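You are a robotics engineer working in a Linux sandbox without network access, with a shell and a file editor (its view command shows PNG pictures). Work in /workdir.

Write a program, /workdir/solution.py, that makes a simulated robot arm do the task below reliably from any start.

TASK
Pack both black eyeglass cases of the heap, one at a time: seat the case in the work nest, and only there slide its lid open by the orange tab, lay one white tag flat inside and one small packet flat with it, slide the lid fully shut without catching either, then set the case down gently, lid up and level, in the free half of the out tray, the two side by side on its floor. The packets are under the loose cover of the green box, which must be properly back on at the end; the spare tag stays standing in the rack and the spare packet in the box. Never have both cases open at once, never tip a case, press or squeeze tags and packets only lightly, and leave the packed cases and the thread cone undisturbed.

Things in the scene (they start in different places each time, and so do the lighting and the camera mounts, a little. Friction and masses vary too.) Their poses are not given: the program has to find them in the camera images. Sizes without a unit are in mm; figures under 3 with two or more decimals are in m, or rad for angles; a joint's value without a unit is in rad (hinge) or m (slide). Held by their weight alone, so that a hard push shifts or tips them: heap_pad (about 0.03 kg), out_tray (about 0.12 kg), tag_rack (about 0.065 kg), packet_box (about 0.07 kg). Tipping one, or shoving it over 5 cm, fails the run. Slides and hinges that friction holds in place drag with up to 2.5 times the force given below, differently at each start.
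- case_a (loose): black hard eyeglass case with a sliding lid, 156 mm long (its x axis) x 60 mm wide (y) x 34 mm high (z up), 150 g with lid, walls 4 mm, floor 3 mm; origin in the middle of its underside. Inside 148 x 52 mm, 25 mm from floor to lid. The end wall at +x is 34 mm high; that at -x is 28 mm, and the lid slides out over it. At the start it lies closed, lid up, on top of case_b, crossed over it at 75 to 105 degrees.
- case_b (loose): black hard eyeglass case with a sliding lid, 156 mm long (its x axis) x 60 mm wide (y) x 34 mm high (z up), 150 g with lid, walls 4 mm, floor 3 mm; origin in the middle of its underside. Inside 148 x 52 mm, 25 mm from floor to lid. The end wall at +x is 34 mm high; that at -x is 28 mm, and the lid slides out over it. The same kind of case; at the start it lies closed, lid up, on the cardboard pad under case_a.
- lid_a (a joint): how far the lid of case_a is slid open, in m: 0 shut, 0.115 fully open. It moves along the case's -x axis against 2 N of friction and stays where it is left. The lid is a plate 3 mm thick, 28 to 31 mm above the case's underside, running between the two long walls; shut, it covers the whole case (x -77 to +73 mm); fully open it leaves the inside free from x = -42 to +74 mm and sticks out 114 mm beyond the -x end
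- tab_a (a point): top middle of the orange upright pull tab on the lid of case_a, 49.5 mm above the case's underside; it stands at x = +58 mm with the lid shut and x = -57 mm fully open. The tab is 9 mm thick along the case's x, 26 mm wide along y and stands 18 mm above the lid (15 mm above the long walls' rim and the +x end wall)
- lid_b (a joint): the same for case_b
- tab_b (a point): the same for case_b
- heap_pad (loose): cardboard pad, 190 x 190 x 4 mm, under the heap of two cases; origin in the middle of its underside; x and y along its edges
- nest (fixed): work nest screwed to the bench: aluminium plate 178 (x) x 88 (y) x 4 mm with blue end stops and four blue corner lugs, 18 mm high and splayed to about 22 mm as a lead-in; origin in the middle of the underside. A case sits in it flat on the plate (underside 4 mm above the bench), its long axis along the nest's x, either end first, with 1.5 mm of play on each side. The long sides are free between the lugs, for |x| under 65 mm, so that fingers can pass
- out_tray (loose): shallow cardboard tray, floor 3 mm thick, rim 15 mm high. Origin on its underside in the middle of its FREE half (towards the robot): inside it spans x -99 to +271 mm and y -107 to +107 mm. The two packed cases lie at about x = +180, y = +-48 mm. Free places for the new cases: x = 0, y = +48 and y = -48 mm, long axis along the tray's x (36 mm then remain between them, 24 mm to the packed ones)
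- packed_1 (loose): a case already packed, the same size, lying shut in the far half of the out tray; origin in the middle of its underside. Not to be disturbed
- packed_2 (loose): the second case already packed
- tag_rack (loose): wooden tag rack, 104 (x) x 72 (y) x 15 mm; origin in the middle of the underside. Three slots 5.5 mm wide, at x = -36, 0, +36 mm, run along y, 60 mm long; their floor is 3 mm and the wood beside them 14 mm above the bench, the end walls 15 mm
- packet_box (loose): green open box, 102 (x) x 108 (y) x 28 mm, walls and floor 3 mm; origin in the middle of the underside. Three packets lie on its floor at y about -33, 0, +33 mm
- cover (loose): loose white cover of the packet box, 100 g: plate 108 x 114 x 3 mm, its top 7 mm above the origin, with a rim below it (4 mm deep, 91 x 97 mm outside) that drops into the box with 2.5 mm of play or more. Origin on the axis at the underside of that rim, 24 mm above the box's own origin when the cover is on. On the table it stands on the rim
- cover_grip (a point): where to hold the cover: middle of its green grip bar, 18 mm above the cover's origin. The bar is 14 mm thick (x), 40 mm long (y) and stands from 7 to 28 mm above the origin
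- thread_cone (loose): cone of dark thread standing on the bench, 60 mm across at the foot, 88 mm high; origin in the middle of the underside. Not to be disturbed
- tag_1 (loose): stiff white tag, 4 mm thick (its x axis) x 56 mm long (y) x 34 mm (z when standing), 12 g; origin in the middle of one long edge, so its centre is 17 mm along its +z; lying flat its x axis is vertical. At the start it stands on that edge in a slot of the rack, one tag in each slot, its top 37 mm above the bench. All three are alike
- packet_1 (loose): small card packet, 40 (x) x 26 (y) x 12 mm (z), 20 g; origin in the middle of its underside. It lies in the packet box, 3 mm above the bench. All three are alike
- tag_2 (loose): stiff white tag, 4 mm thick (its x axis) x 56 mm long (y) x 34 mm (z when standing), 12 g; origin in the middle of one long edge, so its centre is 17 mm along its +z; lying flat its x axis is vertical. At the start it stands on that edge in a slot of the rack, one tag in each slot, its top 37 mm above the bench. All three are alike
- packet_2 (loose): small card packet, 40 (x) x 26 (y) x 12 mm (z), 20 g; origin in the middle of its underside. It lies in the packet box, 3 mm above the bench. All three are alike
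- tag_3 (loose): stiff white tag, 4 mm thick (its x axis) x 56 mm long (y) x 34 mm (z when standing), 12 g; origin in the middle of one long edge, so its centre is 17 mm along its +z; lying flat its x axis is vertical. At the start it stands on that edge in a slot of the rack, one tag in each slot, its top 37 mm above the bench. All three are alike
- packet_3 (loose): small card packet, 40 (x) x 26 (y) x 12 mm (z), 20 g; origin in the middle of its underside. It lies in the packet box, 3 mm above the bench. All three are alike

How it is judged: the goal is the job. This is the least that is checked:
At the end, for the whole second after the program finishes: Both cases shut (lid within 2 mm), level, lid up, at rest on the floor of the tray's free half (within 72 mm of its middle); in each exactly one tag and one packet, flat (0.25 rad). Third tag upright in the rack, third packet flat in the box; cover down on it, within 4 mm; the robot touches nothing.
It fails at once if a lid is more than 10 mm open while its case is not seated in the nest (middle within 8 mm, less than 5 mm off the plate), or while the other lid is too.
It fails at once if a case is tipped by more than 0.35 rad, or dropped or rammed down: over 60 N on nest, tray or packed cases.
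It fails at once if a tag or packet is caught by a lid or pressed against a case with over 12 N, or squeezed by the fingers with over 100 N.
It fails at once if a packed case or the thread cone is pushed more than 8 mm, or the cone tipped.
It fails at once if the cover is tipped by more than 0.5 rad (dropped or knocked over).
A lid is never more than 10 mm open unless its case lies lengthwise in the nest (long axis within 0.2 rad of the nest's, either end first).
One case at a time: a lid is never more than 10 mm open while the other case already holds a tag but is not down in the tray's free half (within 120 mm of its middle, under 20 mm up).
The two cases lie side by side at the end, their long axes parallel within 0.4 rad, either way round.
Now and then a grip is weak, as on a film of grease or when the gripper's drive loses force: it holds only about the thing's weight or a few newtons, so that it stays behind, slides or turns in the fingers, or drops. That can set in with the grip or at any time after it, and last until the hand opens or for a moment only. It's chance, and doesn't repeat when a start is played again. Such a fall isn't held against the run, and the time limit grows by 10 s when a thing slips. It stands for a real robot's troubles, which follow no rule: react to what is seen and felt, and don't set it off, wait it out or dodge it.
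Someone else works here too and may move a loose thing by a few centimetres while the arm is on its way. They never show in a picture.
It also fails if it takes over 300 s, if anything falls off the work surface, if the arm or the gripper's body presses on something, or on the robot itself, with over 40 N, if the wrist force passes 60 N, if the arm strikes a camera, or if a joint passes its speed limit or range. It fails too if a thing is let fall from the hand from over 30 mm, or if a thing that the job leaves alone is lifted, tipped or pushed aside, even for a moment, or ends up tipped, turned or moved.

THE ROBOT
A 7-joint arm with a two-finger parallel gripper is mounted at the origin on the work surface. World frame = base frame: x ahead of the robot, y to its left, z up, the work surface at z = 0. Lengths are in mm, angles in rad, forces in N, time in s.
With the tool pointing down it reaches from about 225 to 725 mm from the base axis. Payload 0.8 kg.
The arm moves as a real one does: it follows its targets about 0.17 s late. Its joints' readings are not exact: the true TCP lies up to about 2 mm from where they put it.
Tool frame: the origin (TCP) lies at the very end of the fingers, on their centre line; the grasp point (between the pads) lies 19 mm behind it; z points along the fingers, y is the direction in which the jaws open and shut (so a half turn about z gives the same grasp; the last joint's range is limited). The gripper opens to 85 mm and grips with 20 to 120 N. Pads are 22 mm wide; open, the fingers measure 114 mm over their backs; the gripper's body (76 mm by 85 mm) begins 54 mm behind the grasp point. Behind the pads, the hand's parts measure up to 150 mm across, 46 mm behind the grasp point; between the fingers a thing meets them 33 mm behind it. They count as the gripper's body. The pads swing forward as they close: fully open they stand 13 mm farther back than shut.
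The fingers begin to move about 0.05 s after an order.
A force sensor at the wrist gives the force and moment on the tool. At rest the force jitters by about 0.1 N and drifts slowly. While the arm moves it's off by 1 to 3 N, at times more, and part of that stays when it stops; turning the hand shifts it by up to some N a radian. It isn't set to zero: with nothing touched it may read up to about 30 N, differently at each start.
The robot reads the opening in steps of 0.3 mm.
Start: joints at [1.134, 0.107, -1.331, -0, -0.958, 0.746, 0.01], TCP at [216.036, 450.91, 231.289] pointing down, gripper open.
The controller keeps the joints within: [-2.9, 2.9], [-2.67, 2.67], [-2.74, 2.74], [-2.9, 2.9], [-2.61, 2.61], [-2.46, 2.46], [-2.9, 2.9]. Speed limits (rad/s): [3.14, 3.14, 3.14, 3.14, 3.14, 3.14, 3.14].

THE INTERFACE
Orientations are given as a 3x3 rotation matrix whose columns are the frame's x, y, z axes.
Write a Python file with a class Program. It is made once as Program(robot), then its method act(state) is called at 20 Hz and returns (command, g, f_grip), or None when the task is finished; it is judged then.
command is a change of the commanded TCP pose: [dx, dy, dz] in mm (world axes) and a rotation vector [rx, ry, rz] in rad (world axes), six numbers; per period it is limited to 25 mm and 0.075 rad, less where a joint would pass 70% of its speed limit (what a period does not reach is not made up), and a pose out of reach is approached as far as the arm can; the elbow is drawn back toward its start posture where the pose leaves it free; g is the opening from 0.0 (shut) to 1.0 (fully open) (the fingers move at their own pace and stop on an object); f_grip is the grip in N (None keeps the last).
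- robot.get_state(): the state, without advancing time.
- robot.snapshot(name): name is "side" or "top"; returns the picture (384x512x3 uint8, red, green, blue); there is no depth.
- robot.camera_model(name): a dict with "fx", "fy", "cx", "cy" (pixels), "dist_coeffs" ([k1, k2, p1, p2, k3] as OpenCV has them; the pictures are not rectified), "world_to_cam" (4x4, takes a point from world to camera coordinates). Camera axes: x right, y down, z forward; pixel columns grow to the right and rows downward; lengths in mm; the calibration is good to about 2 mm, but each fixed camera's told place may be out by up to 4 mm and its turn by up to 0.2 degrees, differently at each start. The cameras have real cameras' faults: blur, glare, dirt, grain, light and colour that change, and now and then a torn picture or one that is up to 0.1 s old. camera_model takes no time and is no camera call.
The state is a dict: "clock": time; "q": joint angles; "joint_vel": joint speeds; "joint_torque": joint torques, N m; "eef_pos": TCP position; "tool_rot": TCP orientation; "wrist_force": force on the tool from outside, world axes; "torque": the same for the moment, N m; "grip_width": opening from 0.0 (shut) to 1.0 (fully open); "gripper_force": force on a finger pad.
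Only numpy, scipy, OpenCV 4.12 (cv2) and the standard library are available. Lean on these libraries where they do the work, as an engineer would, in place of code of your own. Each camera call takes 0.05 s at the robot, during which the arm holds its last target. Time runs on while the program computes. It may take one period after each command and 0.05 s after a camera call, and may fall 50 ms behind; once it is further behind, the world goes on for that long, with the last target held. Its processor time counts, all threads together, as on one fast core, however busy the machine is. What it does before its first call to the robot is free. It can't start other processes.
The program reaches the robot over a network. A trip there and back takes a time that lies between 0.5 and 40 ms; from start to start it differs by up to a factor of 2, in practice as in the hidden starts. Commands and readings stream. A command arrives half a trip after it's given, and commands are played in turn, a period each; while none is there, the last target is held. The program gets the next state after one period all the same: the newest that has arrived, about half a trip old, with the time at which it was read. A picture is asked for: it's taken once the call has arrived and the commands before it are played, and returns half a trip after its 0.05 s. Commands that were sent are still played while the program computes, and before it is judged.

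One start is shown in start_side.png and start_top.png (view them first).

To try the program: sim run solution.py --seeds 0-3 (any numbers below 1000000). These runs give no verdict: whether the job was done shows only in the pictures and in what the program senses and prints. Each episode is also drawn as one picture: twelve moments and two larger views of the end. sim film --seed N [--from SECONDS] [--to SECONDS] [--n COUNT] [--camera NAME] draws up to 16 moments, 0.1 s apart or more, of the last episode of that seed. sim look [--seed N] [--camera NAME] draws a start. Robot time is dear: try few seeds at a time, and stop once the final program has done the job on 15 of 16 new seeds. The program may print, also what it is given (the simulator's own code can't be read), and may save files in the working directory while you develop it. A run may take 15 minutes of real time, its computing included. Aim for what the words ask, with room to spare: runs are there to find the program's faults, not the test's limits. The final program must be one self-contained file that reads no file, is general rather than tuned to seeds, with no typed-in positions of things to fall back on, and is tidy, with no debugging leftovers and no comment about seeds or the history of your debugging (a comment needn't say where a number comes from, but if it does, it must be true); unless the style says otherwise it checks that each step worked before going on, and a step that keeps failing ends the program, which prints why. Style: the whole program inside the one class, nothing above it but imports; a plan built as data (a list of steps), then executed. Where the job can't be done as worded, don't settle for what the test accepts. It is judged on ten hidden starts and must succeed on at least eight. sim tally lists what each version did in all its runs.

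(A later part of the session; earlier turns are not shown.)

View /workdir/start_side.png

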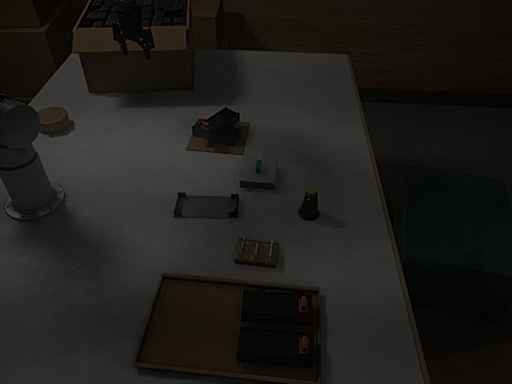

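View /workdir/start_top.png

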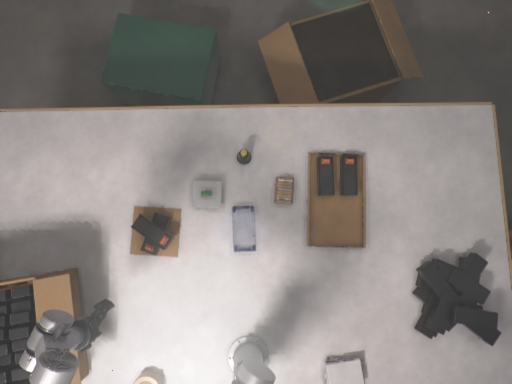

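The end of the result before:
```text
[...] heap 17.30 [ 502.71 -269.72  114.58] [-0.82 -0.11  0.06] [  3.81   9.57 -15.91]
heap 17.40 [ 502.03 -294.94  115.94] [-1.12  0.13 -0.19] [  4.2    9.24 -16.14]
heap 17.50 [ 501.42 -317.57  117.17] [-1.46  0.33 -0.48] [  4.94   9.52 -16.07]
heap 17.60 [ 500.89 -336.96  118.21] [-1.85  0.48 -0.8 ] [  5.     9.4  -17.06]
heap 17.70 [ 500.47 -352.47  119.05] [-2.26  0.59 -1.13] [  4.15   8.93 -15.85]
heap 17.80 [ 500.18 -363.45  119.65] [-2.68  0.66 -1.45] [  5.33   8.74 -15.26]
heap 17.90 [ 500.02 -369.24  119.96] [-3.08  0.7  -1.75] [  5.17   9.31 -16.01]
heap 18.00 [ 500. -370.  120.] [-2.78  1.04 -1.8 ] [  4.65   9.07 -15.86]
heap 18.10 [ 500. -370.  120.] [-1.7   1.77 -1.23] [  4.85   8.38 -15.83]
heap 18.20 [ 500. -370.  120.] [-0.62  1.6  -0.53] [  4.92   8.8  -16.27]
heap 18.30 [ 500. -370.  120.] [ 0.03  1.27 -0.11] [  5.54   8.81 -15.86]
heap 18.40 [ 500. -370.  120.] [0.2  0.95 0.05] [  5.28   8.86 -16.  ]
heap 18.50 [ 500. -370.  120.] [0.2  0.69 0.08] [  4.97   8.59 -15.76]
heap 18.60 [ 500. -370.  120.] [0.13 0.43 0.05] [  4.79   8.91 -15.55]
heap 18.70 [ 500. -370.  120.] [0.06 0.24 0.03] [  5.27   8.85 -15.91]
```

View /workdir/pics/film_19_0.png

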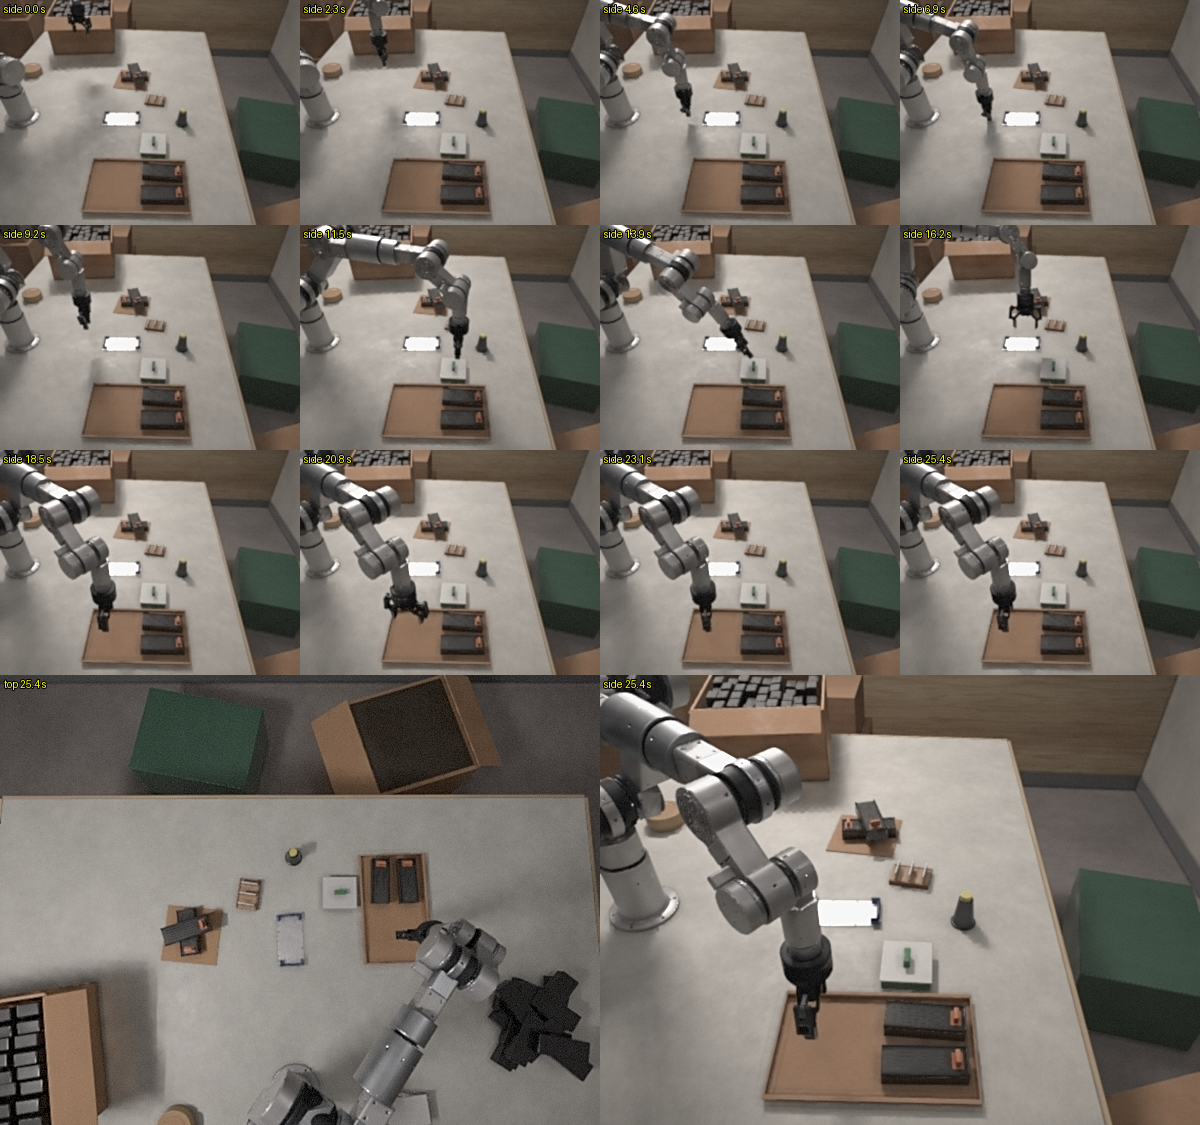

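```bash
cd /workdir; cat > solution.py <<'E'
import cv2
import numpy as np
from scipy.spatial.transform import Rotation


class Program:
    """Packs both eyeglass cases of the heap.

    A pose, of a thing or of the tool, is (x, y, z, yaw, pitch). The tool points down at pitch 0
    and pitches about the axis of its jaws. Steps and motions are generators that yield one
    command a period. Every step looks first and checks last, so a failed step is simply run again.
    """

    class Setback(Exception):
        """A step did not work out."""

    TRIES = 4
    PERIOD = 0.05
    STROKE = 85.0
    WRIST_RANGE = 2.7
    HAND_LAG = 5

    # Shapes are lists of boxes: (x0, x1, y0, y1, z0, z1, material).
    CASE = [(-78, 78, -30, 30, 0, 31, "black"), (-78, 78, -30, -26, 31, 34, "black"),
            (-78, 78, 26, 30, 31, 34, "black"), (74, 78, -26, 26, 31, 34, "black"),
            (44, 70, -18, 18, 31, 32, "orange"), (53.5, 62.5, -13, 13, 32, 49.5, "orange")]
    OPEN_CASE = [(-74, 74, -26, 26, 0, 3, "black"), (-78, 78, -30, -26, 0, 34, "black"),
                 (-78, 78, 26, 30, 0, 34, "black"), (74, 78, -26, 26, 0, 34, "black"),
                 (-190, -40, -26, 26, 28, 31, "black"),
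                 (-69, -43, -18, 18, 31, 32, "orange"), (-59.5, -50.5, -13, 13, 32, 49.5, "orange")]
    NEST = [(-89, 89, -44, 44, 0, 4, "metal"),
            (80, 86, -32, 32, 4, 20, "blue"), (-86, -80, -32, 32, 4, 20, "blue"),
            (65, 87, 32, 40, 4, 21, "blue"), (65, 87, -40, -32, 4, 21, "blue"),
            (-87, -65, 32, 40, 4, 21, "blue"), (-87, -65, -40, -32, 4, 21, "blue")]
    TRAY = [(-102, 274, -110, 110, 0, 3, "card"),
            (-102, 274, -110, -107, 3, 15, "card"), (-102, 274, 107, 110, 3, 15, "card"),
            (-102, -99, -107, 107, 3, 15, "card"), (271, 274, -107, 107, 3, 15, "card")]
    BOX = [(-48, 48, -51, 51, 0, 3, "green"),
           (-51, 51, -54, -51, 0, 28, "green"), (-51, 51, 51, 54, 0, 28, "green"),
           (-51, -48, -51, 51, 0, 28, "green"), (48, 51, -51, 51, 0, 28, "green")]
    COVER = [(-54, 54, -57, 57, 4, 7, "white"), (-7, 7, -20, 20, 7, 28, "bar")]
    PAD = [(-95, 95, -95, 95, 0, 4, "card")]
    RACK = [(-52, 52, -36, 36, 0, 14.5, "wood")]
    FLAT_TAG = [(-17, 17, -28, 28, 0, 4, "tag")]
    PACKET = [(-20, 20, -13, 13, 0, 12, "packet")]

    # The part of the bench that is searched (x0, x1, y0, y1), and the cell size of its maps.
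    AREA = (180.0, 810.0, -540.0, 540.0)
    CELL = 3.0
    LENS_BLUR = {"top": 0.75, "side": 0.45}
    ALONG, ACROSS, UP, YAW, PITCH = range(5)
    PLANAR = (ALONG, ACROSS, YAW)

    def __init__(self, robot):
        cv2.setNumThreads(1)
        self.robot = robot
        self.state = robot.get_state()
        self.cameras = {name: dict(robot.camera_model(name)) for name in self.LENS_BLUR}
        self.views = {}
        self.pose = {}
        self.shape = {}
        self.bench = 0.0
        self.target = self.tool()
        self.opening = self.STROKE
        self.squeeze = 20.0
        self.held = None
        self.astray = set()
        self.slots = [-36, 0, 36]
        self.packets = ["packet_1", "packet_2", "packet_3"]

        self.plan = [(self.survey,), (self.calibrate,), (self.uncover,)]
        for case, packet in (("case_a", "packet_2"), ("case_b", "packet_3")):
            self.plan += [(self.seat, case), (self.open_lid, case), (self.lay_tag, case),
                          (self.lay_packet, case, packet), (self.shut_lid, case), (self.stow, case)]
        self.plan += [(self.cover_up,)]
        self.flow = self.execute()

    def act(self, state):
        self.state = state
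        command = next(self.flow, None)
        if command is None:
            return None
        return command, self.opening / self.STROKE, self.squeeze

    def execute(self):
        for step, *args in self.plan:
            name = " ".join([step.__name__, *args])
            for _ in range(self.TRIES):
                try:
                    yield from step(*args)
                    break
                except self.Setback as why:
                    print(f"{self.state['clock']:.0f} s, {name}: {why}")
                    yield from self.back_off()
            else:
                print(f"Stopped: {name} failed {self.TRIES} times.")
                return
        print(f"Done after {self.state['clock']:.0f} s.")

    def require(self, condition, complaint):
        if not condition:
            raise self.Setback(complaint)

    def note(self, *a):
        pass

    # ------------------------------------------------------------------ steps

    def survey(self):
        """Find everything while the arm is still out of the way."""
        yield from self.wait(1)
        self.look()
        self.shape = {"nest": self.NEST, "tray": self.TRAY, "pad": self.PAD, "cover": self.COVER,
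                      "box": self.BOX, "rack": self.rack_shape()}
        self.shape.update({name: self.CASE for name in ("case_a", "case_b", "packed_1", "packed_2")})
        self.pose = {}
        askew = np.arange(-0.6, 0.61, 0.075)
        self.spot("nest", 0, askew)
        self.spot("cover", 24, askew)
        self.pose["box"] = self.at("cover", z=-24)
        self.spot("tray", 0, askew / 2)
        self.pose["packed_1"] = self.at("tray", 180, 48, 3)
        self.pose["packed_2"] = self.at("tray", 180, -48, 3)
        self.spot("pad", 0, np.arange(-0.8, 0.8, 0.1))
        self.spot("rack", 0, askew)
        self.spot("case_a", 38, np.arange(-np.pi, np.pi, 0.1), self.pose["pad"], 70)
        crossed = [self.pose["case_a"][3] + side * np.pi / 2 + turn
                   for side in (-1, 1) for turn in np.arange(-0.3, 0.31, 0.1)]
        self.spot("case_b", 4, crossed, self.pose["pad"], 60)
        for name in ("pad", "nest"):
            self.pose[name] = self.fit(name, cameras=["top"])
        self.sightings = {name: {camera: self.fit(name, cameras=[camera]) for camera in self.cameras}
                          for name in ("nest", "cover", "case_a", "case_b", "packed_1", "packed_2")}
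        self.note('sight', {n: (s['top'] - s['side'])[[0, 1, 3]] for n, s in self.sightings.items()})

    def calibrate(self):
        """Feel where the nest really is, then correct both cameras to agree with the arm."""
        self.opening = 0.0
        seen = self.pose["nest"].copy()
        start = self.at("nest", -52, 0, 30)
        yield from self.travel(start, 120)
        yield from self.settle(resync=True)
        yield from self.move(self.at("nest", -52, 0, 11), speed=60)
        plate = yield from self.feel(self.at("nest", -52, 0, -2), 10)
        self.bench += plate[2] - 4
        self.target[2] -= plate[2] - 4
        yield from self.move(self.at("nest", -54, 0, 10))
        near = self.local("nest", (yield from self.feel(self.at("nest", -82, 0, 10))))[0]
        yield from self.move(self.at("nest", near + 132, 0, 10))
        far = self.local("nest", (yield from self.feel(self.at("nest", near + 145, 0, 10))))[0]
        yield from self.move(self.at("nest", far - 3, 8, 10))
        left = self.local("nest", (yield from self.feel(self.at("nest", far - 3, 38, 10))))[1]
        yield from self.move(self.at("nest", far - 3, left - 38, 10))
        right = self.local("nest", (yield from self.feel(self.at("nest", far - 3, left - 58, 10))))[1]
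        yield from self.move(self.at("nest", far - 8, (left + right) / 2, 14))
        self.note('touch', near, far, left, right, 'spans', far - near, left - right, 'bench', self.bench)
        self.require(abs(far - near - 137) < 4, "the nest does not feel as long as it should")
        felt = self.at("nest", (near + far) / 2, (left + right) / 2)
        self.register(felt)
        for name in self.pose:
            self.pose[name] = self.shifted(self.pose[name], felt[:2] - seen[:2])
        for name in ("nest", "cover", "case_a", "case_b", "packed_1", "packed_2", "rack", "tray"):
            self.pose[name] = self.fit(name)
        self.note('nest', self.pose['nest'] - felt, self.pose)
        self.pose["nest"][:2] = felt[:2]
        self.pose["box"] = self.at("cover", z=-24)
        self.parking = self.free_spot()

    def uncover(self):
        """Lift the cover off the box and stand it on the bench."""
        yield from self.take_cover()
        spot = np.array([*self.parking, 0, self.pose["cover"][3], 0])
        yield from self.carry(spot, 8)
        yield from self.set_down(spot)
        yield from self.let_go(32, 55)
        self.look()
        self.locate("cover")
        self.require(self.gap("cover", spot) < 40, "the cover is not where it was set down")
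        self.locate("box")
        for name, y in zip(self.packets, (-33, 0, 33)):
            self.shape[name] = self.PACKET
            self.pose[name] = self.at("box", 0, y, 3)

    def cover_up(self):
        """Put the cover back on the box."""
        self.look()
        self.locate("box")
        yield from self.take_cover()
        yield from self.carry(self.at("box", z=24), 30)
        self.look()
        self.locate("box")
        place = self.at("box", z=24)
        yield from self.move(self.holding(self.raised(place, 8)))
        rest = yield from self.set_down(place)
        yield from self.let_go(32, 70)
        self.look()
        self.locate("cover")
        self.note('cover', rest, self.local('box', self.pose['cover']))
        self.require(rest < 2 and self.gap("cover", place) < 4, "the cover is not down on the box")

    def seat(self, case):
        """Take a case from the heap and seat it in the nest, its lid to open towards the robot."""
        place = self.at("nest", z=4)
        yield from self.take_case(case, place)
        yield from self.carry(place, 26)
        self.look()
        self.gauge(case)
        yield from self.move(self.holding(self.raised(place, 22)))
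        rest = yield from self.set_down(place)
        yield from self.let_go(76, 70)
        self.look()
        self.locate(case)
        self.note('seated', rest, self.local('nest', self.pose[case]))
        self.require(rest < 5 and self.gap(case, place) < 5, "the case is not down in the nest")
        self.pose[case] = place

    def open_lid(self, case):
        yield from self.take_tab(case, 58)
        yield from self.slide(case, -56)
        yield from self.let_go(24, 30)
        self.shape[case] = self.OPEN_CASE

    def shut_lid(self, case):
        yield from self.take_tab(case, -55)
        yield from self.slide(case, 55)
        stop = yield from self.feel(self.over_case(case, 65, 0, 38), 8, 5)
        self.note('shut', self.local(case, stop))
        yield from self.wait(4)
        yield from self.let_go(24, 30)
        self.shape[case] = self.CASE

    def lay_tag(self, case):
        """Take a tag by its ends with the hand leaning one way; lean the other way to lay it down."""
        slot = self.slots[0]

        def grasp():
            return self.reaching(self.at("rack", slot, 0, 25, pitch=-0.7), 56)
        yield from self.approach("rack", grasp, 70, 45, flips=False)
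        yield from self.grip(grasp(), 56, 20, 16)
        self.held = ("tag", 56, None)
        yield from self.move(self.raised(self.target, 26), speed=80)
        place = self.reaching(self.over_case(case, 16, 2, 17.5, pitch=0.35), 56)
        yield from self.travel(self.raised(place, 42), 88, flips=False)
        yield from self.settle()
        self.look()
        yield from self.move(self.raised(place, 12), speed=60)
        early = yield from self.creep(place, 12, 2.5)
        self.note('tag', early)
        self.held = None
        yield from self.set_jaws(66)
        yield from self.move(self.raised(self.target, 60))
        self.slots.remove(slot)
        self.shape["rack"] = self.rack_shape()

    def lay_packet(self, case, packet):
        offset = self.local("box", self.pose[packet])

        def grasp():
            return self.reaching(self.at("box", offset[0], offset[1], 5.5, np.pi / 2), 40)
        self.look()
        yield from self.approach("box", grasp, 52, 70)
        yield from self.grip(grasp(), 40, 20, 26)
        self.held = (packet, 40, None)
        yield from self.move(self.raised(self.target, 30), speed=80)
        place = self.reaching(self.over_case(case, 16, 0, 11.5), 40)
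        yield from self.travel(self.raised(place, 38), 72)
        yield from self.settle()
        yield from self.move(self.raised(self.facing(place), 10), speed=60)
        early = yield from self.creep(self.facing(place), 10, 2.5)
        self.note('packet', early)
        self.held = None
        yield from self.set_jaws(50)
        yield from self.move(self.raised(self.target, 70))
        del self.pose[packet]
        self.look()

    def stow(self, case):
        """Set a packed case down in the tray, in the free place farther from the nest first."""
        side = np.sign(self.local("tray", self.pose["nest"])[1]) * (-1 if case == "case_a" else 1)
        yield from self.take_case(case, self.at("tray", 0, 48 * side, 3))
        yield from self.carry(self.at("tray", 0, 48 * side, 3), 54)
        self.look()
        self.locate("tray")
        place = self.at("tray", 0, 48 * side, 3)
        yield from self.move(self.holding(self.raised(place, 54)))
        yield from self.move(self.holding(self.raised(place, 10)), speed=100)
        rest = yield from self.set_down(place)
        yield from self.let_go(70, 70)
        self.look()
        self.locate(case)
        self.note('stowed', rest, self.local('tray', self.pose[case]))
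        self.require(self.gap(case, place) < 12, "the case is not in its place in the tray")

    # --------------------------------------------------------------- handling

    def take_cover(self):
        def grasp():
            return self.reaching(self.at("cover", z=9.5, yaw=np.pi / 2), 14)
        yield from self.approach("cover", grasp, 36, 55)
        yield from self.grip(grasp(), 14, 40, 22)
        self.hold("cover", 14)

    def take_case(self, case, place):
        """Grip a case across its middle, that way round which lets the wrist turn it to place."""
        def grasp():
            depth = 18 if self.pose[case][2] > 20 else 9
            return self.reaching(self.at(case, z=depth), 60)
        bearing = [np.arctan2(p[1], p[0]) for p in (self.pose[case], place)]
        options = []
        for flip in (0, np.pi):
            yaws = [b + self.wrapped(p[3] + flip - b) for b, p in zip(bearing, (self.pose[case], place))]
            strain = max(abs(yaw - b) for yaw, b in zip(yaws, bearing))
            options.append((strain > self.WRIST_RANGE, abs(yaws[0] - self.target[3]) + abs(yaws[1] - yaws[0]), flip))
        flip = np.array([0, 0, 0, min(options)[2], 0])
        yield from self.approach(case, lambda: grasp() + flip, 78, 70, flips=False)
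        yield from self.grip(grasp() + flip, 60, 50, 24)
        self.hold(case, 60)

    def take_tab(self, case, x):
        grasp = self.over_case(case, x, 0, 38)
        self.opening = 26.0
        yield from self.travel(self.raised(grasp, 16), 66)
        yield from self.grip(grasp, 9, 20, 14)
        self.held = ("tab", 9, None)

    def slide(self, case, x):
        """Draw the gripped tab along the case, yielding to forces across the lid's track."""
        start = self.local(case, self.target)[0]
        axis = self.spin(self.pose[case][3])[:, 0]
        rest = self.force()
        steps = int(abs(x - start) / 45 / self.PERIOD) + 4
        peak = np.zeros(3)
        for share in np.diff(self.ramp(steps, 0.15)):
            load = self.force() - rest
            drag = load @ axis
            across = load - drag * axis
            peak = np.maximum(peak, abs(load))
            self.require(abs(drag) < 12, "the lid is stuck")
            give = 0.03 * (across - np.clip(across, -1, 1))
            yield from self.step(self.target + [*(axis * (x - start) * share + give), 0, 0])
        yield from self.wait(self.HAND_LAG)
        self.note('slide', peak, self.force() - rest, self.local(case, self.tool()))

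    def approach(self, name, grasp, opening, hover, flips=True):
        """Hover over a grasp until a fresh look shows the thing still under the hand."""
        self.opening = float(opening)
        for _ in range(self.TRIES):
            aim = grasp()
            yield from self.travel(self.raised(aim, hover), 100, flips)
            yield from self.wait(self.HAND_LAG)
            self.look()
            self.locate(name)
            self.note('approach', name, grasp() - aim)
            if np.hypot(*(grasp() - aim)[:2]) < 10:
                return
        raise self.Setback(f"{name} does not stay in one place")

    def grip(self, grasp, width, squeeze, guarded):
        """Lower the open fingers round a thing, the last stretch by feel, and close them."""
        grasp = self.facing(grasp)
        yield from self.move(self.raised(grasp, guarded + 4))
        yield from self.settle(1.5)
        hit = yield from self.creep(grasp, 35, 4)
        self.require(not hit, "the fingers landed on something")
        yield from self.settle()
        self.squeeze = float(squeeze)
        yield from self.set_jaws(0)
        self.note('grip', self.width(), self.state['gripper_force'], self.tool() - grasp)
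        self.require(abs(self.width() - width) < 4, f"gripped {self.width():.0f} mm, not {width} mm")

    def hold(self, name, width):
        """Remember how a thing sits in the hand; the jaws have centred and squared it."""
        offset = self.pose[name] - self.target
        offset[:3] = self.spin(self.target[3]).T @ offset[:3] * [1, 0, 1]
        offset[3] = np.round(offset[3] / (np.pi / 2)) * np.pi / 2
        self.held = (name, width, offset)

    def holding(self, place):
        """The tool pose that puts the held thing at place."""
        offset = self.held[2]
        bearing = np.arctan2(place[1], place[0])
        yaw = bearing + self.wrapped(place[3] - offset[3] - bearing)
        return np.array([*(place[:3] - self.spin(yaw) @ offset[:3]), yaw, 0])

    def in_hand(self):
        tool, offset = self.tool(), self.held[2]
        return np.array([*(tool[:3] + self.spin(tool[3]) @ offset[:3]), tool[3] + offset[3], 0])

    def gauge(self, name):
        """Measure how far along the held thing the grip is."""
        self.pose[name] = self.in_hand()
        seen = self.fit(name, (self.ALONG,))
        self.note('gauge', self.local(name, seen), self.local(name, self.fit(name, (0, 1, 2, 3, 4))))
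        self.held[2][:3] += self.spin(self.target[3]).T @ (seen - self.pose[name])[:3]

    def carry(self, place, hover):
        """Bring the held thing over place, no higher than the things on the way call for."""
        name = self.held[0]
        height = max(self.headroom(name, place) + 14, self.pose[name][2] + 14, place[2] + hover)
        yield from self.move(self.raised(self.target, height - self.pose[name][2]), speed=100)
        yield from self.move(self.holding(self.raised(place, height - place[2])), speed=280)
        yield from self.move(self.holding(self.raised(place, hover)), speed=100)
        yield from self.settle()

    def set_down(self, place):
        """Lower the held thing until it bears on something; return how far above place that is."""
        name = self.held[0]
        yield from self.settle()
        if not (yield from self.creep(self.holding(self.raised(place, 3)), 22, 5)):
            yield from self.creep(self.holding(self.raised(place, -4)), 8, 4)
        self.pose[name] = self.in_hand()
        rest = self.pose[name][2] - place[2]
        self.pose[name][2] = place[2]
        return rest

    def let_go(self, opening, lift):
        self.held = None
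        yield from self.set_jaws(opening)
        yield from self.move(self.raised(self.target, 15), speed=60)
        yield from self.move(self.raised(self.target, lift - 15))
        yield from self.wait(self.HAND_LAG)

    def back_off(self):
        self.held = None
        yield from self.set_jaws(min(self.width() + 12, self.STROKE))
        yield from self.move(self.raised(self.target, 70), speed=100)

    # ----------------------------------------------------------------- motion

    def tool(self):
        """The measured tool pose, its height counted from the bench."""
        rot, position = self.state["tool_rot"], self.state["eef_pos"]
        yaw = np.arctan2(rot[0, 1], -rot[1, 1])
        bearing = np.arctan2(position[1], position[0])
        pitch = np.arctan2(-rot[2, 0], -rot[2, 2])
        return np.array([*position[:2], position[2] - self.bench, bearing + self.wrapped(yaw - bearing), pitch])

    def width(self):
        return self.state["grip_width"] * self.STROKE

    def force(self):
        return np.array(self.state["wrist_force"])

    def step(self, pose):
        """Command the next tool pose, and notice if the fingers have lost what they held."""
        turn = Rotation.from_matrix(self.frame(pose) @ self.frame(self.target).T).as_rotvec()
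        command = np.concatenate([pose[:3] - self.target[:3], turn])
        self.target = np.array(pose, float)
        yield command
        if self.held and self.width() < self.held[1] - 5:
            raise self.Setback(f"{self.held[0]} slipped out of the fingers")

    def wait(self, periods):
        for _ in range(periods):
            yield from self.step(self.target)

    def move(self, pose, speed=350.0):
        start, change = self.target, pose - self.target
        distance, angle = np.linalg.norm(change[:3]), np.linalg.norm(change[3:])
        if distance < 0.05 and angle < 0.001:
            return
        seconds = max(distance / speed / 0.7, angle / 1.4 / 0.7, np.sqrt(distance / 250), np.sqrt(angle / 2))
        rest = self.force()
        for share in self.ramp(int(seconds / self.PERIOD) + 1, 0.3)[1:]:
            yield from self.step(start + change * share)
            if np.linalg.norm(self.force() - rest) > 25:
                yield from self.recoil()
                raise self.Setback("the hand ran into something")

    def travel(self, pose, height, flips=True):
        """Go up, across and down to a tool pose."""
        pose = self.facing(pose) if flips else self.within_range(pose)
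        if np.hypot(*(pose - self.target)[:2]) > 10 or abs(pose[3] - self.target[3]) > 0.2:
            yield from self.move(self.raised(self.target, max(height - self.target[2], 0)))
            yield from self.move(self.raised(pose, max(height - pose[2], 0)))
        yield from self.move(pose)

    def settle(self, tolerance=0.6, resync=False):
        """Wait for the arm to catch up. If it stops short, commands were clipped: make them up."""
        for _ in range(24):
            error = self.tool() - self.target
            if np.linalg.norm(error[:3]) < tolerance and abs(error[3:]).max() < 0.01:
                return
            yield from self.wait(1)
        self.note('unsettled', error)
        if resync or np.linalg.norm(error[:3]) > 3 or abs(error[3:]).max() > 0.02:
            goal, self.target = self.target, self.tool()
            yield from self.move(goal)
            yield from self.wait(2 * self.HAND_LAG)

    def creep(self, pose, speed, limit):
        """Move slowly and straight; stop and return True on meeting more than limit newtons."""
        start, change = self.target, pose - self.target
        distance = np.linalg.norm(change[:3])
        rest = self.force()
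        shares = np.linspace(0, 1, int(distance / speed / self.PERIOD) + 2)[1:]
        for share in [*shares, *[1] * (self.HAND_LAG - 1)]:
            yield from self.step(start + change * share)
            if (rest - self.force()) @ change[:3] > limit * distance:
                yield from self.recoil()
                return True
        return False

    def recoil(self):
        """Take back the commands that the arm has not yet followed."""
        back = np.clip(self.tool() - self.target, -14, 14) * [1, 1, 1, 0, 0]
        yield from self.step(self.target + back)

    def feel(self, pose, speed=14, limit=3):
        """Creep towards pose and return the tool pose at the first touch."""
        yield from self.settle(1.0)
        self.require((yield from self.creep(pose, speed, limit)), "felt nothing where something should be")
        return self.tool()

    def set_jaws(self, opening):
        self.opening = float(opening)
        yield from self.wait(3)
        for _ in range(30):
            before = self.width()
            yield from self.wait(2)
            if abs(self.width() - before) < 0.4:
                return

    # --------------------------------------------------------------- geometry

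    @staticmethod
    def wrapped(angle):
        return (angle + np.pi) % (2 * np.pi) - np.pi

    @staticmethod
    def spin(yaw, pitch=0.0):
        c, s, cp, sp = np.cos(yaw), np.sin(yaw), np.cos(pitch), np.sin(pitch)
        return np.array([[c * cp, -s, c * sp], [s * cp, c, s * sp], [-sp, 0, cp]])

    def frame(self, pose):
        return self.spin(*pose[3:]) * [1, -1, -1]

    @staticmethod
    def ramp(steps, ease):
        """Shares from 0 to 1 that speed up and slow down over the fraction ease at either end."""
        t = (np.arange(steps) + 0.5) / steps
        rate = np.sin(np.minimum(np.minimum(t, 1 - t) / ease, 1) * np.pi / 2) ** 2
        return np.append(0, np.cumsum(rate) / rate.sum())

    @staticmethod
    def raised(pose, height):
        return pose + [0, 0, height, 0, 0]

    @staticmethod
    def shifted(pose, xy):
        return pose + [*xy, 0, 0, 0]

    def at(self, name, x=0.0, y=0.0, z=0.0, yaw=0.0, pitch=0.0):
        """A pose given in a thing's frame."""
        pose = self.pose[name]
        return np.array([*(pose[:3] + self.spin(*pose[3:]) @ [x, y, z]), pose[3] + yaw, pose[4] + pitch])

    def over_case(self, case, x, y, z, pitch=0.0):
        """A tool pose in a case's frame with the jaws along the case."""
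        return self.at(case, x, y, z, np.pi / 2, pitch)

    def local(self, name, pose):
        own = self.pose[name]
        return np.array([*(self.spin(own[3]).T @ (pose - own)[:3]), self.wrapped(pose[3] - own[3]), pose[4]])

    def gap(self, name, pose):
        return np.hypot(*(self.pose[name] - pose)[:2])

    def reaching(self, tips, width):
        """The tool pose that puts the fingertips at tips; they draw back as the jaws open."""
        setback = 56.9 - np.sqrt(57.15 ** 2 - (width / 2 - 5.5) ** 2)
        return tips + [*(self.frame(tips)[:, 2] * setback), 0, 0]

    def within_range(self, pose):
        bearing = np.arctan2(pose[1], pose[0])
        return np.array([*pose[:3], bearing + self.wrapped(pose[3] - bearing), pose[4]])

    def facing(self, pose):
        """Of a grasp and its half turn, the one within the wrist's range that is nearer the tool."""
        bearing = np.arctan2(pose[1], pose[0])
        options = [self.within_range(p) for p in (pose, pose * [1, 1, 1, 1, -1] + [0, 0, 0, np.pi, 0])]
        return min(options, key=lambda p: (abs(p[3] - bearing) > self.WRIST_RANGE + 0.15, abs(p[3] - self.target[3])))

    def footprint(self, name, pose=None, margin=0.0):
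        """A thing's outline on the bench as an OpenCV rotated rectangle."""
        pose = self.pose[name] if pose is None else pose
        boxes = np.array([box[:4] for box in self.shape[name]])
        low, high = boxes[:, ::2].min(0), boxes[:, 1::2].max(0)
        middle = pose[:2] + self.spin(pose[3])[:2, :2] @ (low + high) / 2
        return tuple(middle), tuple(high - low + 2 * margin), float(np.degrees(pose[3]))

    def neighbours(self, name, pose, margin):
        own = self.footprint(name, pose, margin)
        return [other for other in self.pose
                if other != name and cv2.rotatedRectangleIntersection(own, self.footprint(other))[0]]

    def headroom(self, name, place):
        """The height of the tallest thing that the held one passes over on its way to place."""
        change = place - self.pose[name]
        change[3] = self.holding(place)[3] - self.target[3]
        passed = {other for share in np.linspace(0, 1, 16)
                  for other in self.neighbours(name, self.pose[name] + change * share, 15)}
        return max([self.pose[other][2] + box[5] for other in passed for box in self.shape[other]], default=0)

    def free_spot(self):
        """Bare bench for the cover, near the box but clear of the routes and of the open lid."""
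        colours = self.views["top"][2]
        clutter = self.rectify("top", colours["brown"] + colours["dark"] ** 4, 0) > 0.9
        busy = np.uint8(clutter)
        x, y = self.grid()
        routes = [(self.at("nest", -200), self.pose["nest"], 50)]
        routes += [(self.pose[name], self.pose["nest"], 90) for name in ("pad", "tray", "rack", "box")]
        for a, b, half_width in routes:
            cv2.line(busy, self.cell(a), self.cell(b), 1, int(2 * half_width / self.CELL))
        for name in self.pose:
            cv2.fillConvexPoly(busy, np.array([self.cell(p) for p in cv2.boxPoints(self.footprint(name))]), 1)
        room = cv2.distanceTransform(1 - busy, cv2.DIST_L2, 5) * self.CELL
        reach = np.hypot(x, y)
        cost = np.hypot(x - self.pose["box"][0], y - self.pose["box"][1]) + 10 * np.maximum(105 - room, 0)
        best = np.where((reach > 300) & (reach < 680), cost, np.inf).argmin()
        self.require(room.flat[best] > 85, "there is no room to put the cover down")
        return x.flat[best], y.flat[best]

    def rack_shape(self):
        return self.RACK + [(x - 2, x + 2, -28, 28, 14.5, 37, "tag") for x in self.slots]

    # ----------------------------------------------------------------- vision

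    def project(self, camera, points):
        model = self.cameras[camera]
        k1, k2, p1, p2, k3 = model["dist_coeffs"]
        seen = points @ model["world_to_cam"][:3, :3].T + model["world_to_cam"][:3, 3]
        x, y = seen[..., 0] / seen[..., 2], seen[..., 1] / seen[..., 2]
        r = x * x + y * y
        gain = 1 + r * (k1 + r * (k2 + r * k3))
        return np.stack([model["fx"] * (x * gain + 2 * p1 * x * y + p2 * (r + 2 * x * x)) + model["cx"],
                         model["fy"] * (y * gain + 2 * p2 * x * y + p1 * (r + 2 * y * y)) + model["cy"]], -1)

    def grid(self):
        x0, x1, y0, y1 = self.AREA
        return np.meshgrid(np.arange(x0, x1, self.CELL), np.arange(y0, y1, self.CELL), indexing="ij")

    def cell(self, point):
        return int((point[1] - self.AREA[2]) / self.CELL), int((point[0] - self.AREA[0]) / self.CELL)

    def rectify(self, camera, image, z):
        """An image as a map of the level plane at height z."""
        x, y = (a[::3, ::3] + self.CELL for a in self.grid())
        pixels = self.project(camera, np.stack([x, y, np.full_like(x, z)], -1)).astype(np.float32)
        return cv2.remap(image, cv2.resize(pixels, None, fx=3, fy=3), None, cv2.INTER_LINEAR)

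    def look(self):
        """Take a white-balanced median picture with each camera, and mark what the arm hides."""
        for camera in self.cameras:
            a, b, c = (self.robot.snapshot(camera) for _ in range(3))
            image = np.maximum(np.minimum(a, b), np.minimum(np.maximum(a, b), c)).astype(np.float32)
            self.state = self.robot.get_state()
            clear = self.clear_of_arm(camera, image.shape[:2])
            bench = self.rectify(camera, image, 0)[::3, ::3][self.rectify(camera, clear, 0)[::3, ::3] > 0]
            level = bench.sum(1)
            low, high = np.percentile(level, [50, 80])
            image /= np.maximum(bench[(level >= low) & (level <= high)].mean(0), 1)
            self.views[camera] = image, clear, self.colours(image)

    def clear_of_arm(self, camera, size):
        tool = self.tool()
        half = self.width() / 2
        parts = [(15, half, half + 17, -45, 0), (15, -half - 17, -half, -45, 0),
                 (22, -half - 36, half + 36, -115, -42), (48, -48, 48, -300, -70)]
        hulls = [tool[:3] + np.array([(x, y, z) for x in (-hx, hx) for y in (y0, y1) for z in (z0, z1)])
                 @ self.frame(tool).T for hx, y0, y1, z0, z1 in parts]
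        wrist = tool[:3] - 290 * self.frame(tool)[:, 2]
        radial = self.spin(np.arctan2(wrist[1], wrist[0]))
        cube = np.array([(x, y, z) for x in (-50, 50) for y in (-100, 100) for z in (-50, 50)]) @ radial.T
        elbow = wrist + radial @ [-110, 0, 130]
        hulls += [np.vstack([wrist + cube, elbow + cube]), np.vstack([elbow + cube, [0, 0, 550] + cube])]
        clear = np.ones(size, np.float32)
        for points in hulls:
            cv2.fillConvexPoly(clear, cv2.convexHull(np.rint(self.project(camera, points)).astype(np.int32)), 0)
        return clear

    @staticmethod
    def colours(image):
        """How much each pixel looks like each material, from 0 to 1; the bench is (1, 1, 1)."""
        r, g, b = cv2.split(cv2.GaussianBlur(image, (0, 0), 0.6))
        grey = (r + g + b) / 3
        scale = grey + 0.15
        brown = np.clip(((r - b) / scale - 0.06) / 0.2, 0, 1)
        maps = {"brown": brown,
                "orange": ((r - 2 * g + b) / scale - 0.03) / 0.15,
                "green": ((g - np.maximum(r, b)) / scale - 0.03) / 0.2,
                "blue": ((b - np.maximum(r, g)) / scale - 0.02) / 0.15,
                "dark": np.clip((0.9 - grey) / 0.3, 0, 1) - brown}
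        return {colour: np.clip(level, 0, 1) for colour, level in maps.items()}

    def pattern(self, name):
        """A thing's look as weighted patches: (colour, z, x, y, half x, half y, weight)."""
        def border(colour, z, hx, hy, weight=1.0):
            return [patch for s in (-1, 1) for patch in ((colour, z, s * (hx + 4.5), 0, 4.5, hy, -weight / 4),
                                                         (colour, z, 0, s * (hy + 4.5), hx, 4.5, -weight / 4))]
        corners = [(sx, sy) for sx in (-1, 1) for sy in (-1, 1)]
        return {
            "nest": [("blue", 15, 78 * sx, 30 * sy, 10, 8, 0.25) for sx, sy in corners]
            + [("blue", 15, 0, 0, 55, 40, -1)],
            "cover": [("green", 24, 0, 0, 7, 20, 1)] + border("green", 24, 7, 20),
            "box": [("green", 24, 0, 0, 51, 54, 1), ("green", 24, 0, 0, 24, 45, -0.3)] + border("green", 24, 51, 54),
            "rack": [("brown", 12, 0, 0, 52, 36, 1)] + border("brown", 12, 52, 36),
            "pad": [("brown", 4, 75 * sx, 75 * sy, 20, 20, 0.25) for sx, sy in corners]
            + [("dark", 50, 0, 0, 30, 30, 0.5)] + border("brown", 4, 95, 95),
            "tray": [("brown", 8, 0, 0, 102, 110, 1), ("brown", 8, -107, 0, 5, 110, -0.3),
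                     ("brown", 8, 86, 115, 188, 5, -0.3), ("brown", 8, 86, -115, 188, 5, -0.3),
                     ("dark", 34, 180, 48, 78, 30, 0.2), ("dark", 34, 180, -48, 78, 30, 0.2)],
            "case": [("orange", 42, 58, 0, 8, 14, 1), ("dark", 32, -17, 0, 60, 28, 1),
                     ("brown", 32, -17, 0, 60, 28, -0.5)] + border("dark", 32, 78, 30, 0.6),
        }[name.split("_")[0]]

    def colour_map(self, colour, z):
        """A colour on the plane at height z, from the cameras that see each cell."""
        total, weight = 0, 0
        for camera, (_, clear, colours) in self.views.items():
            total = total + self.rectify(camera, colours[colour] * clear, z)
            weight = weight + self.rectify(camera, clear, z)
        return total / np.maximum(weight, 1)

    def spot(self, name, z, yaws, near=None, radius=0):
        """Find a thing roughly, by matching its pattern near a pose or all over the bench."""
        pattern = self.pattern(name)
        maps = {key: self.colour_map(key[0], z + key[1]) for key in {patch[:2] for patch in pattern}}
        if name == "rack":
            for other in ("pad", "tray"):
                outline = np.array([self.cell(p) for p in cv2.boxPoints(self.footprint(other, margin=6))])
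                for plane in maps.values():
                    cv2.fillConvexPoly(plane, outline, 0)
        low, high = np.array(self.AREA[::2]), np.array(self.AREA[1::2])
        middle = (low + high) / 2 if near is None else near[:2]
        edges = np.rint(np.array([(x - hx, x + hx, y - hy, y + hy) for _, _, x, y, hx, hy, _ in pattern])
                        / self.CELL + 0.5).astype(int)
        mu, mv = abs(edges[:, :2]).max(), abs(edges[:, 2:]).max()
        best, found = -np.inf, None
        for yaw in yaws:
            turn = self.spin(yaw)[:2, :2]
            span = abs(turn.T) @ (high - low) / 2 if near is None else np.full(2, radius)
            nu, nv = (span / self.CELL).astype(int)
            origin = (middle - low) / self.CELL - turn @ [nu + mu, nv + mv]
            warp = np.column_stack([turn[::-1, ::-1], origin[::-1]])
            sums = {key: cv2.integral(cv2.warpAffine(plane, warp, (2 * (nv + mv) + 1, 2 * (nu + mu) + 1),
                                                     flags=cv2.INTER_LINEAR | cv2.WARP_INVERSE_MAP),
                                      sdepth=cv2.CV_32F) for key, plane in maps.items()}
            score = 0
            for patch, (u0, u1, v0, v1) in zip(pattern, edges):
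                a, b, c, d = (sums[patch[:2]][mu + u:mu + u + 2 * nu + 1, mv + v:mv + v + 2 * nv + 1]
                              for u in (u0, u1) for v in (v0, v1))
                score = score + (a - b - c + d) * float(patch[6] / ((u1 - u0) * (v1 - v0)))
            if score.max() > best:
                index = np.array(np.unravel_index(score.argmax(), score.shape))
                best, found = score.max(), np.array([*(middle + turn @ (index - [nu, nv]) * self.CELL), z, yaw, 0])
        self.note('spot', name, best, found)
        self.require(best > 0.1, f"{name} is not to be seen")
        self.pose[name] = found

    def locate(self, name):
        """Find a thing again near where it was."""
        was = self.pose[name]
        self.spot(name, was[2], was[3] + np.arange(-0.3, 0.31, 0.075), was, 60)
        self.pose[name] = self.fit(name)
        self.note('locate', name, self.pose[name] - was, self.quality)

    def facets(self, names):
        """The faces of some things, cut at every height of the scene and sorted from the bench up,
        which is the order to paint them in for a camera that looks down on them all."""
        levels = sorted({round(self.pose[name][2] + z, 1) for name in names
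                         for box in self.shape[name] for z in box[4:6]})
        labels, faces = {("bench",): 0}, []
        for k, name in enumerate(names):
            base = self.pose[name][2]
            for x0, x1, y0, y1, z0, z1, material in self.shape[name]:
                ring = [(x0, y0), (x1, y0), (x1, y1), (x0, y1)]
                label = labels.setdefault((material, k, "top"), len(labels))
                faces.append((base + z1, k, label, [(*corner, z1) for corner in ring]))
                cuts = [z0] + [z - base for z in levels if z0 + 1 < z - base < z1 - 1] + [z1]
                for side, (a, b) in enumerate(zip(ring, ring[1:] + ring[:1])):
                    label = labels.setdefault((material, k, side), len(labels))
                    faces += [(base + high - 0.1, k, label, [(*a, low), (*b, low), (*b, high), (*a, high)])
                              for low, high in zip(cuts, cuts[1:])]
        faces.sort(key=lambda face: face[0])
        _, owners, tints, quads = map(np.array, zip(*faces))
        alike = np.array([[a[0] == b[0] for b in labels] for a in labels], float)
        return owners, tints, quads, np.eye(len(alike)) - alike / alike.sum(1)

    def compare(self, camera, facets, poses, nudges, blur):
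        """Paint the scene in the colours that match the picture best. Return the normal equations
        for nudging its first thing, and the share of the picture's detail that is explained."""
        owners, tints, quads, spread = facets
        image, clear, _ = self.views[camera]
        fine, count = 3, len(spread)

        def outline(first):
            scene = np.array([first, *poses[1:]])
            turns = np.array([self.spin(*pose[3:]).T for pose in scene])
            return self.project(camera, quads @ turns[owners] + scene[owners, None, :3])

        pixels = outline(poses[0])[owners == 0].reshape(-1, 2)
        low = np.clip(pixels.min(0).astype(int) - 6, 0, np.array(image.shape[1::-1]) - 8)
        high = np.clip(pixels.max(0).astype(int) + 7, low + 8, image.shape[1::-1])
        window, (w, h) = np.s_[low[1]:high[1], low[0]:high[0]], high - low

        def paint(first, alone=False):
            corners = (outline(first) - low + 0.5) * fine - 0.5
            a, b = corners[:, 2] - corners[:, 0], corners[:, 3] - corners[:, 1]
            shown = (a[:, 0] * b[:, 1] < a[:, 1] * b[:, 0]) & ((owners == 0) | (not alone))
            canvas = np.zeros((h * fine, w * fine), np.uint8)
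            for quad, tint in zip(np.rint(corners[shown] * 16).astype(np.int32), tints[shown].tolist()):
                cv2.fillConvexPoly(canvas, quad, tint, cv2.LINE_8, 4)
            return canvas

        kernel = np.ones((5, 5), np.uint8)
        visible = cv2.erode(clear[window], kernel[:3, :3])
        used = (cv2.dilate(paint(poses[0], True)[1::fine, 1::fine], kernel) > 0) & (visible > 0)
        if used.sum() < 40:
            return np.zeros((len(nudges),) * 2), np.zeros(len(nudges)), np.zeros(2)
        reach = (2 * int(3 + 2 * blur) + 1,) * 2
        share = cv2.blur(visible, reach)[used][:, None]

        def detail(picture, sigma):
            picture = cv2.GaussianBlur(picture, (0, 0), sigma).reshape(h, w, -1)
            return picture[used] - cv2.blur(picture * visible[..., None], reach).reshape(h, w, -1)[used] / share

        sigma = np.hypot(self.LENS_BLUR[camera], blur)
        observed = detail(image[window] ** 0.6, blur)
        cells = (np.arange(h * fine)[:, None] // fine * w + np.arange(w * fine) // fine) * count
        cover = np.bincount((cells + paint(poses[0])).ravel(), minlength=h * w * count).reshape(h, w, count)
        present = np.flatnonzero(cover.any((0, 1)))
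        basis = np.zeros((len(observed), count))
        basis[:, present] = detail(np.ascontiguousarray(cover[..., present], np.float32) / fine ** 2, sigma)

        # Whitening the residual's colours plays down shadows, and the weights play down glints.
        weights = np.ones(len(observed))
        for _ in range(2):
            solver = np.linalg.solve(basis.T * weights @ basis + spread + 1e-3 * np.eye(count), basis.T * weights)
            palette = solver @ observed
            residual = observed - basis @ palette
            noise = np.cov(residual.T, aweights=weights)
            whiten = np.linalg.cholesky(np.linalg.inv(noise + np.eye(3) * (np.trace(noise) / 30 + 1e-6)))
            weights = 1 / (1 + ((residual @ whiten) ** 2).sum(1) / 9)

        table = np.zeros((256, 1, 3), np.float32)
        table[:count, 0] = palette

        def render(first):
            return cv2.resize(cv2.LUT(cv2.merge([paint(first)] * 3), table), (w, h), interpolation=cv2.INTER_AREA)

        slopes = np.array([detail(render(poses[0] + n) - render(poses[0] - n), sigma) / 2 for n in nudges])
        slopes = (slopes - basis @ (solver @ slopes)) @ whiten
        weighted = (slopes * weights[:, None]).reshape(len(nudges), -1)
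        explained = 1 - (residual ** 2).sum() / max((observed ** 2).sum(), 1e-9)
        return (weighted @ slopes.reshape(len(nudges), -1).T, weighted @ (residual @ whiten).ravel(),
                np.array([explained, 1]) * used.sum())

    def fit(self, name, free=PLANAR, cameras=("top", "side")):
        """Refine a thing's pose until its painted model lines up with the pictures."""
        names = [name] + self.neighbours(name, self.pose[name], 12)
        facets = self.facets(names)
        poses = np.array([self.pose[other] for other in names])
        nudges = np.eye(5) * 4 / max(self.footprint(name)[1])
        nudges[:3, :3] = 1.5 * self.spin(poses[0, 3]).T
        nudges = nudges[list(free)]
        for blur, tolerance in ((1.3, 0.6), (0.5, 0.15)):
            for _ in range(5):
                normal, pull, match = map(sum, zip(*(self.compare(camera, facets, poses, nudges, blur)
                                                     for camera in cameras)))
                change = np.clip(1.2 * np.linalg.solve(normal + 0.05 * np.eye(len(free)), pull), -3, 3)
                poses[0] += change @ nudges
                if abs(change).max() < tolerance:
                    break
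        self.quality = match[0] / max(match[1], 1)
        return poses[0]

    def register(self, nest):
        """Shift and turn both cameras so that they agree with each other and with the felt nest."""
        mounts = {camera: np.linalg.inv(model["world_to_cam"]) for camera, model in self.cameras.items()}

        def effect(camera, pose):
            ray = self.raised(pose, 20)[:3] - mounts[camera][:3, 3]
            onto_plane = np.eye(3)[:2] - np.outer(ray[:2], [0, 0, 1]) / ray[2]
            block = onto_plane @ np.hstack([np.eye(3), np.cross(np.eye(3), ray).T])
            return np.hstack([block * (camera == other) for other in mounts])

        rows = [effect("top", s["top"]) - effect("side", s["side"]) for s in self.sightings.values()]
        gaps = [(s["side"] - s["top"])[:2] for s in self.sightings.values()]
        rows.append(3 * effect("top", nest))
        gaps.append(3 * (nest - self.sightings["nest"]["top"])[:2])
        rows, gaps = np.vstack(rows), np.concatenate(gaps)
        prior = np.diag(np.tile([3.0] * 3 + [0.002] * 3, 2) ** -2.0)
        weights = np.ones(len(gaps))
        for _ in range(6):
            errors = np.linalg.solve(rows.T * weights @ rows + prior, rows.T * weights @ gaps)
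            weights = 1 / (1 + ((gaps - rows @ errors) / 2) ** 2)
        self.note('register', errors, gaps - rows @ errors)
        for (camera, mount), error in zip(mounts.items(), errors.reshape(2, 6)):
            mount[:3, 3] += error[:3]
            mount[:3, :3] = Rotation.from_rotvec(error[3:]).as_matrix() @ mount[:3, :3]
            self.cameras[camera]["world_to_cam"] = np.linalg.inv(mount)
E
python3 - <<'E'
s=open('/workdir/solution.py').read()
s=s.replace("        self.bench = 0.0\n","        self.bench = 0.0\n")
open('/workdir/solution.py','w').write(s)
E
cat > wrap.txt <<'E'

import pickle as _pk, os as _os, time as _t, traceback as _tb, copy as _cp
np.set_printoptions(precision=2,suppress=True,linewidth=200)
_Base=Program
class Program(_Base):
    def __init__(s,robot):
        s.L=[];s.looks=[];s.txt=[]
        super().__init__(robot)
        s.id='%d'%(abs(s.state['wrist_force'][0])*1e4)
    def note(s,*a):
        s.txt.append('%.1f '%s.state['clock']+' '.join('%.2f'%x if isinstance(x,(float,np.floating)) else str(x) for x in a))
    def look(s,*a,**k):
        super().look(*a,**k)
        s.note('LOOK',len(s.looks))
        s.looks.append(dict(state=s.state,img={c:v[0].astype(np.float16) for c,v in s.views.items()},clear={c:v[1].astype(np.uint8) for c,v in s.views.items()},
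           at=_cp.deepcopy({k:v for k,v in s.__dict__.items() if k in('cameras','pose','shape','bench','slots','held','target','astray','packets')})))
    def require(s,c,m):
        if not c: s.note('FAIL',m)
        super().require(c,m)
    def act(s,st):
        try: r=super().act(st)
        except Exception: print(_tb.format_exc()); r=None
        s.L.append((st,s.target.copy(),s.opening))
        if r is None or st['clock']>295:
            _pk.dump((s.L,s.looks),open(f'/workdir/log/{s.id}.pk','wb'));open(f'/workdir/log/{s.id}.txt','w').write('\n'.join(s.txt)+'\n');print('LOG',s.id);return None
        return r
E
cat > dev.sh <<'E'
#!/bin/bash
# dev.sh seeds
cd /workdir; mkdir -p log; cat ${SRC:-solution.py} wrap.txt > dev.py
sim run dev.py --seeds $1 --film > log/out.txt; cat log/out.txt
awk '/^seed [0-9]+:/{s=$2; sub(":","",s)} /LOG/{print $2, s}' log/out.txt | while read i s; do mv log/$i.pk log/s$s.pk; mv log/$i.txt log/s$s.txt; done
E
chmod +x dev.sh; ./dev.sh 0; cat log/s0.txt
```

```text
seed 0: ran (1.91 s, 0.23 s of it while the program computed)
  peaks (forces smoothed over 0.04 s; joint_speed as a share of its limit): {'wrist_N': 0.62, 'joint_speed': 0.01}
  printed:
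    Traceback (most recent call last):
      File "/workdir/dev.py", line 923, in act
        try: r=super().act(st)
               ~~~~~~~~~~~^^^^
      File "/workdir/dev.py", line 80, in act
        command = next(self.flow, None)
      File "/workdir/dev.py", line 90, in execute
        yield from step(*args)
      File "/workdir/dev.py", line 125, in survey
        self.spot("rack", 0, askew)
        ~~~~~~~~~^^^^^^^^^^^^^^^^^^
      File "/workdir/dev.py", line 731, in spot
        outline = np.array([self.cell(p) for p in cv2.boxPoints(self.footprint(other, margin=6))])
                                                  ~~~~~~~~~~~~~^^^^^^^^^^^^^^^^^^^^^^^^^^^^^^^^^
    cv2.error: OpenCV(4.12.0) :-1: error: (-5:Bad argument) in function 'boxPoints'
    > Overload resolution failed:
    >  - Can't parse ''box' size'. Sequence item with index 0 has a wrong type
    >  - Can't parse ''box' size'. Sequence item with index 0 has a wrong type
    
    
    LOG 48717
seed 0 drawn, picture: /workdir/pics/film_20_0.png
1 run
0.4 LOOK 0
0.4 spot nest 0.40 [487.89  14.51   0.     0.07   0.  ]
0.4 spot cover 0.54 [ 648. -153.   24.   -0.    0.]
0.4 spot tray 0.91 [ 508.38 -356.75    0.      0.04    0.  ]
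0.4 spot pad 1.04 [506.46 354.63   0.    -0.1    0.  ]
```

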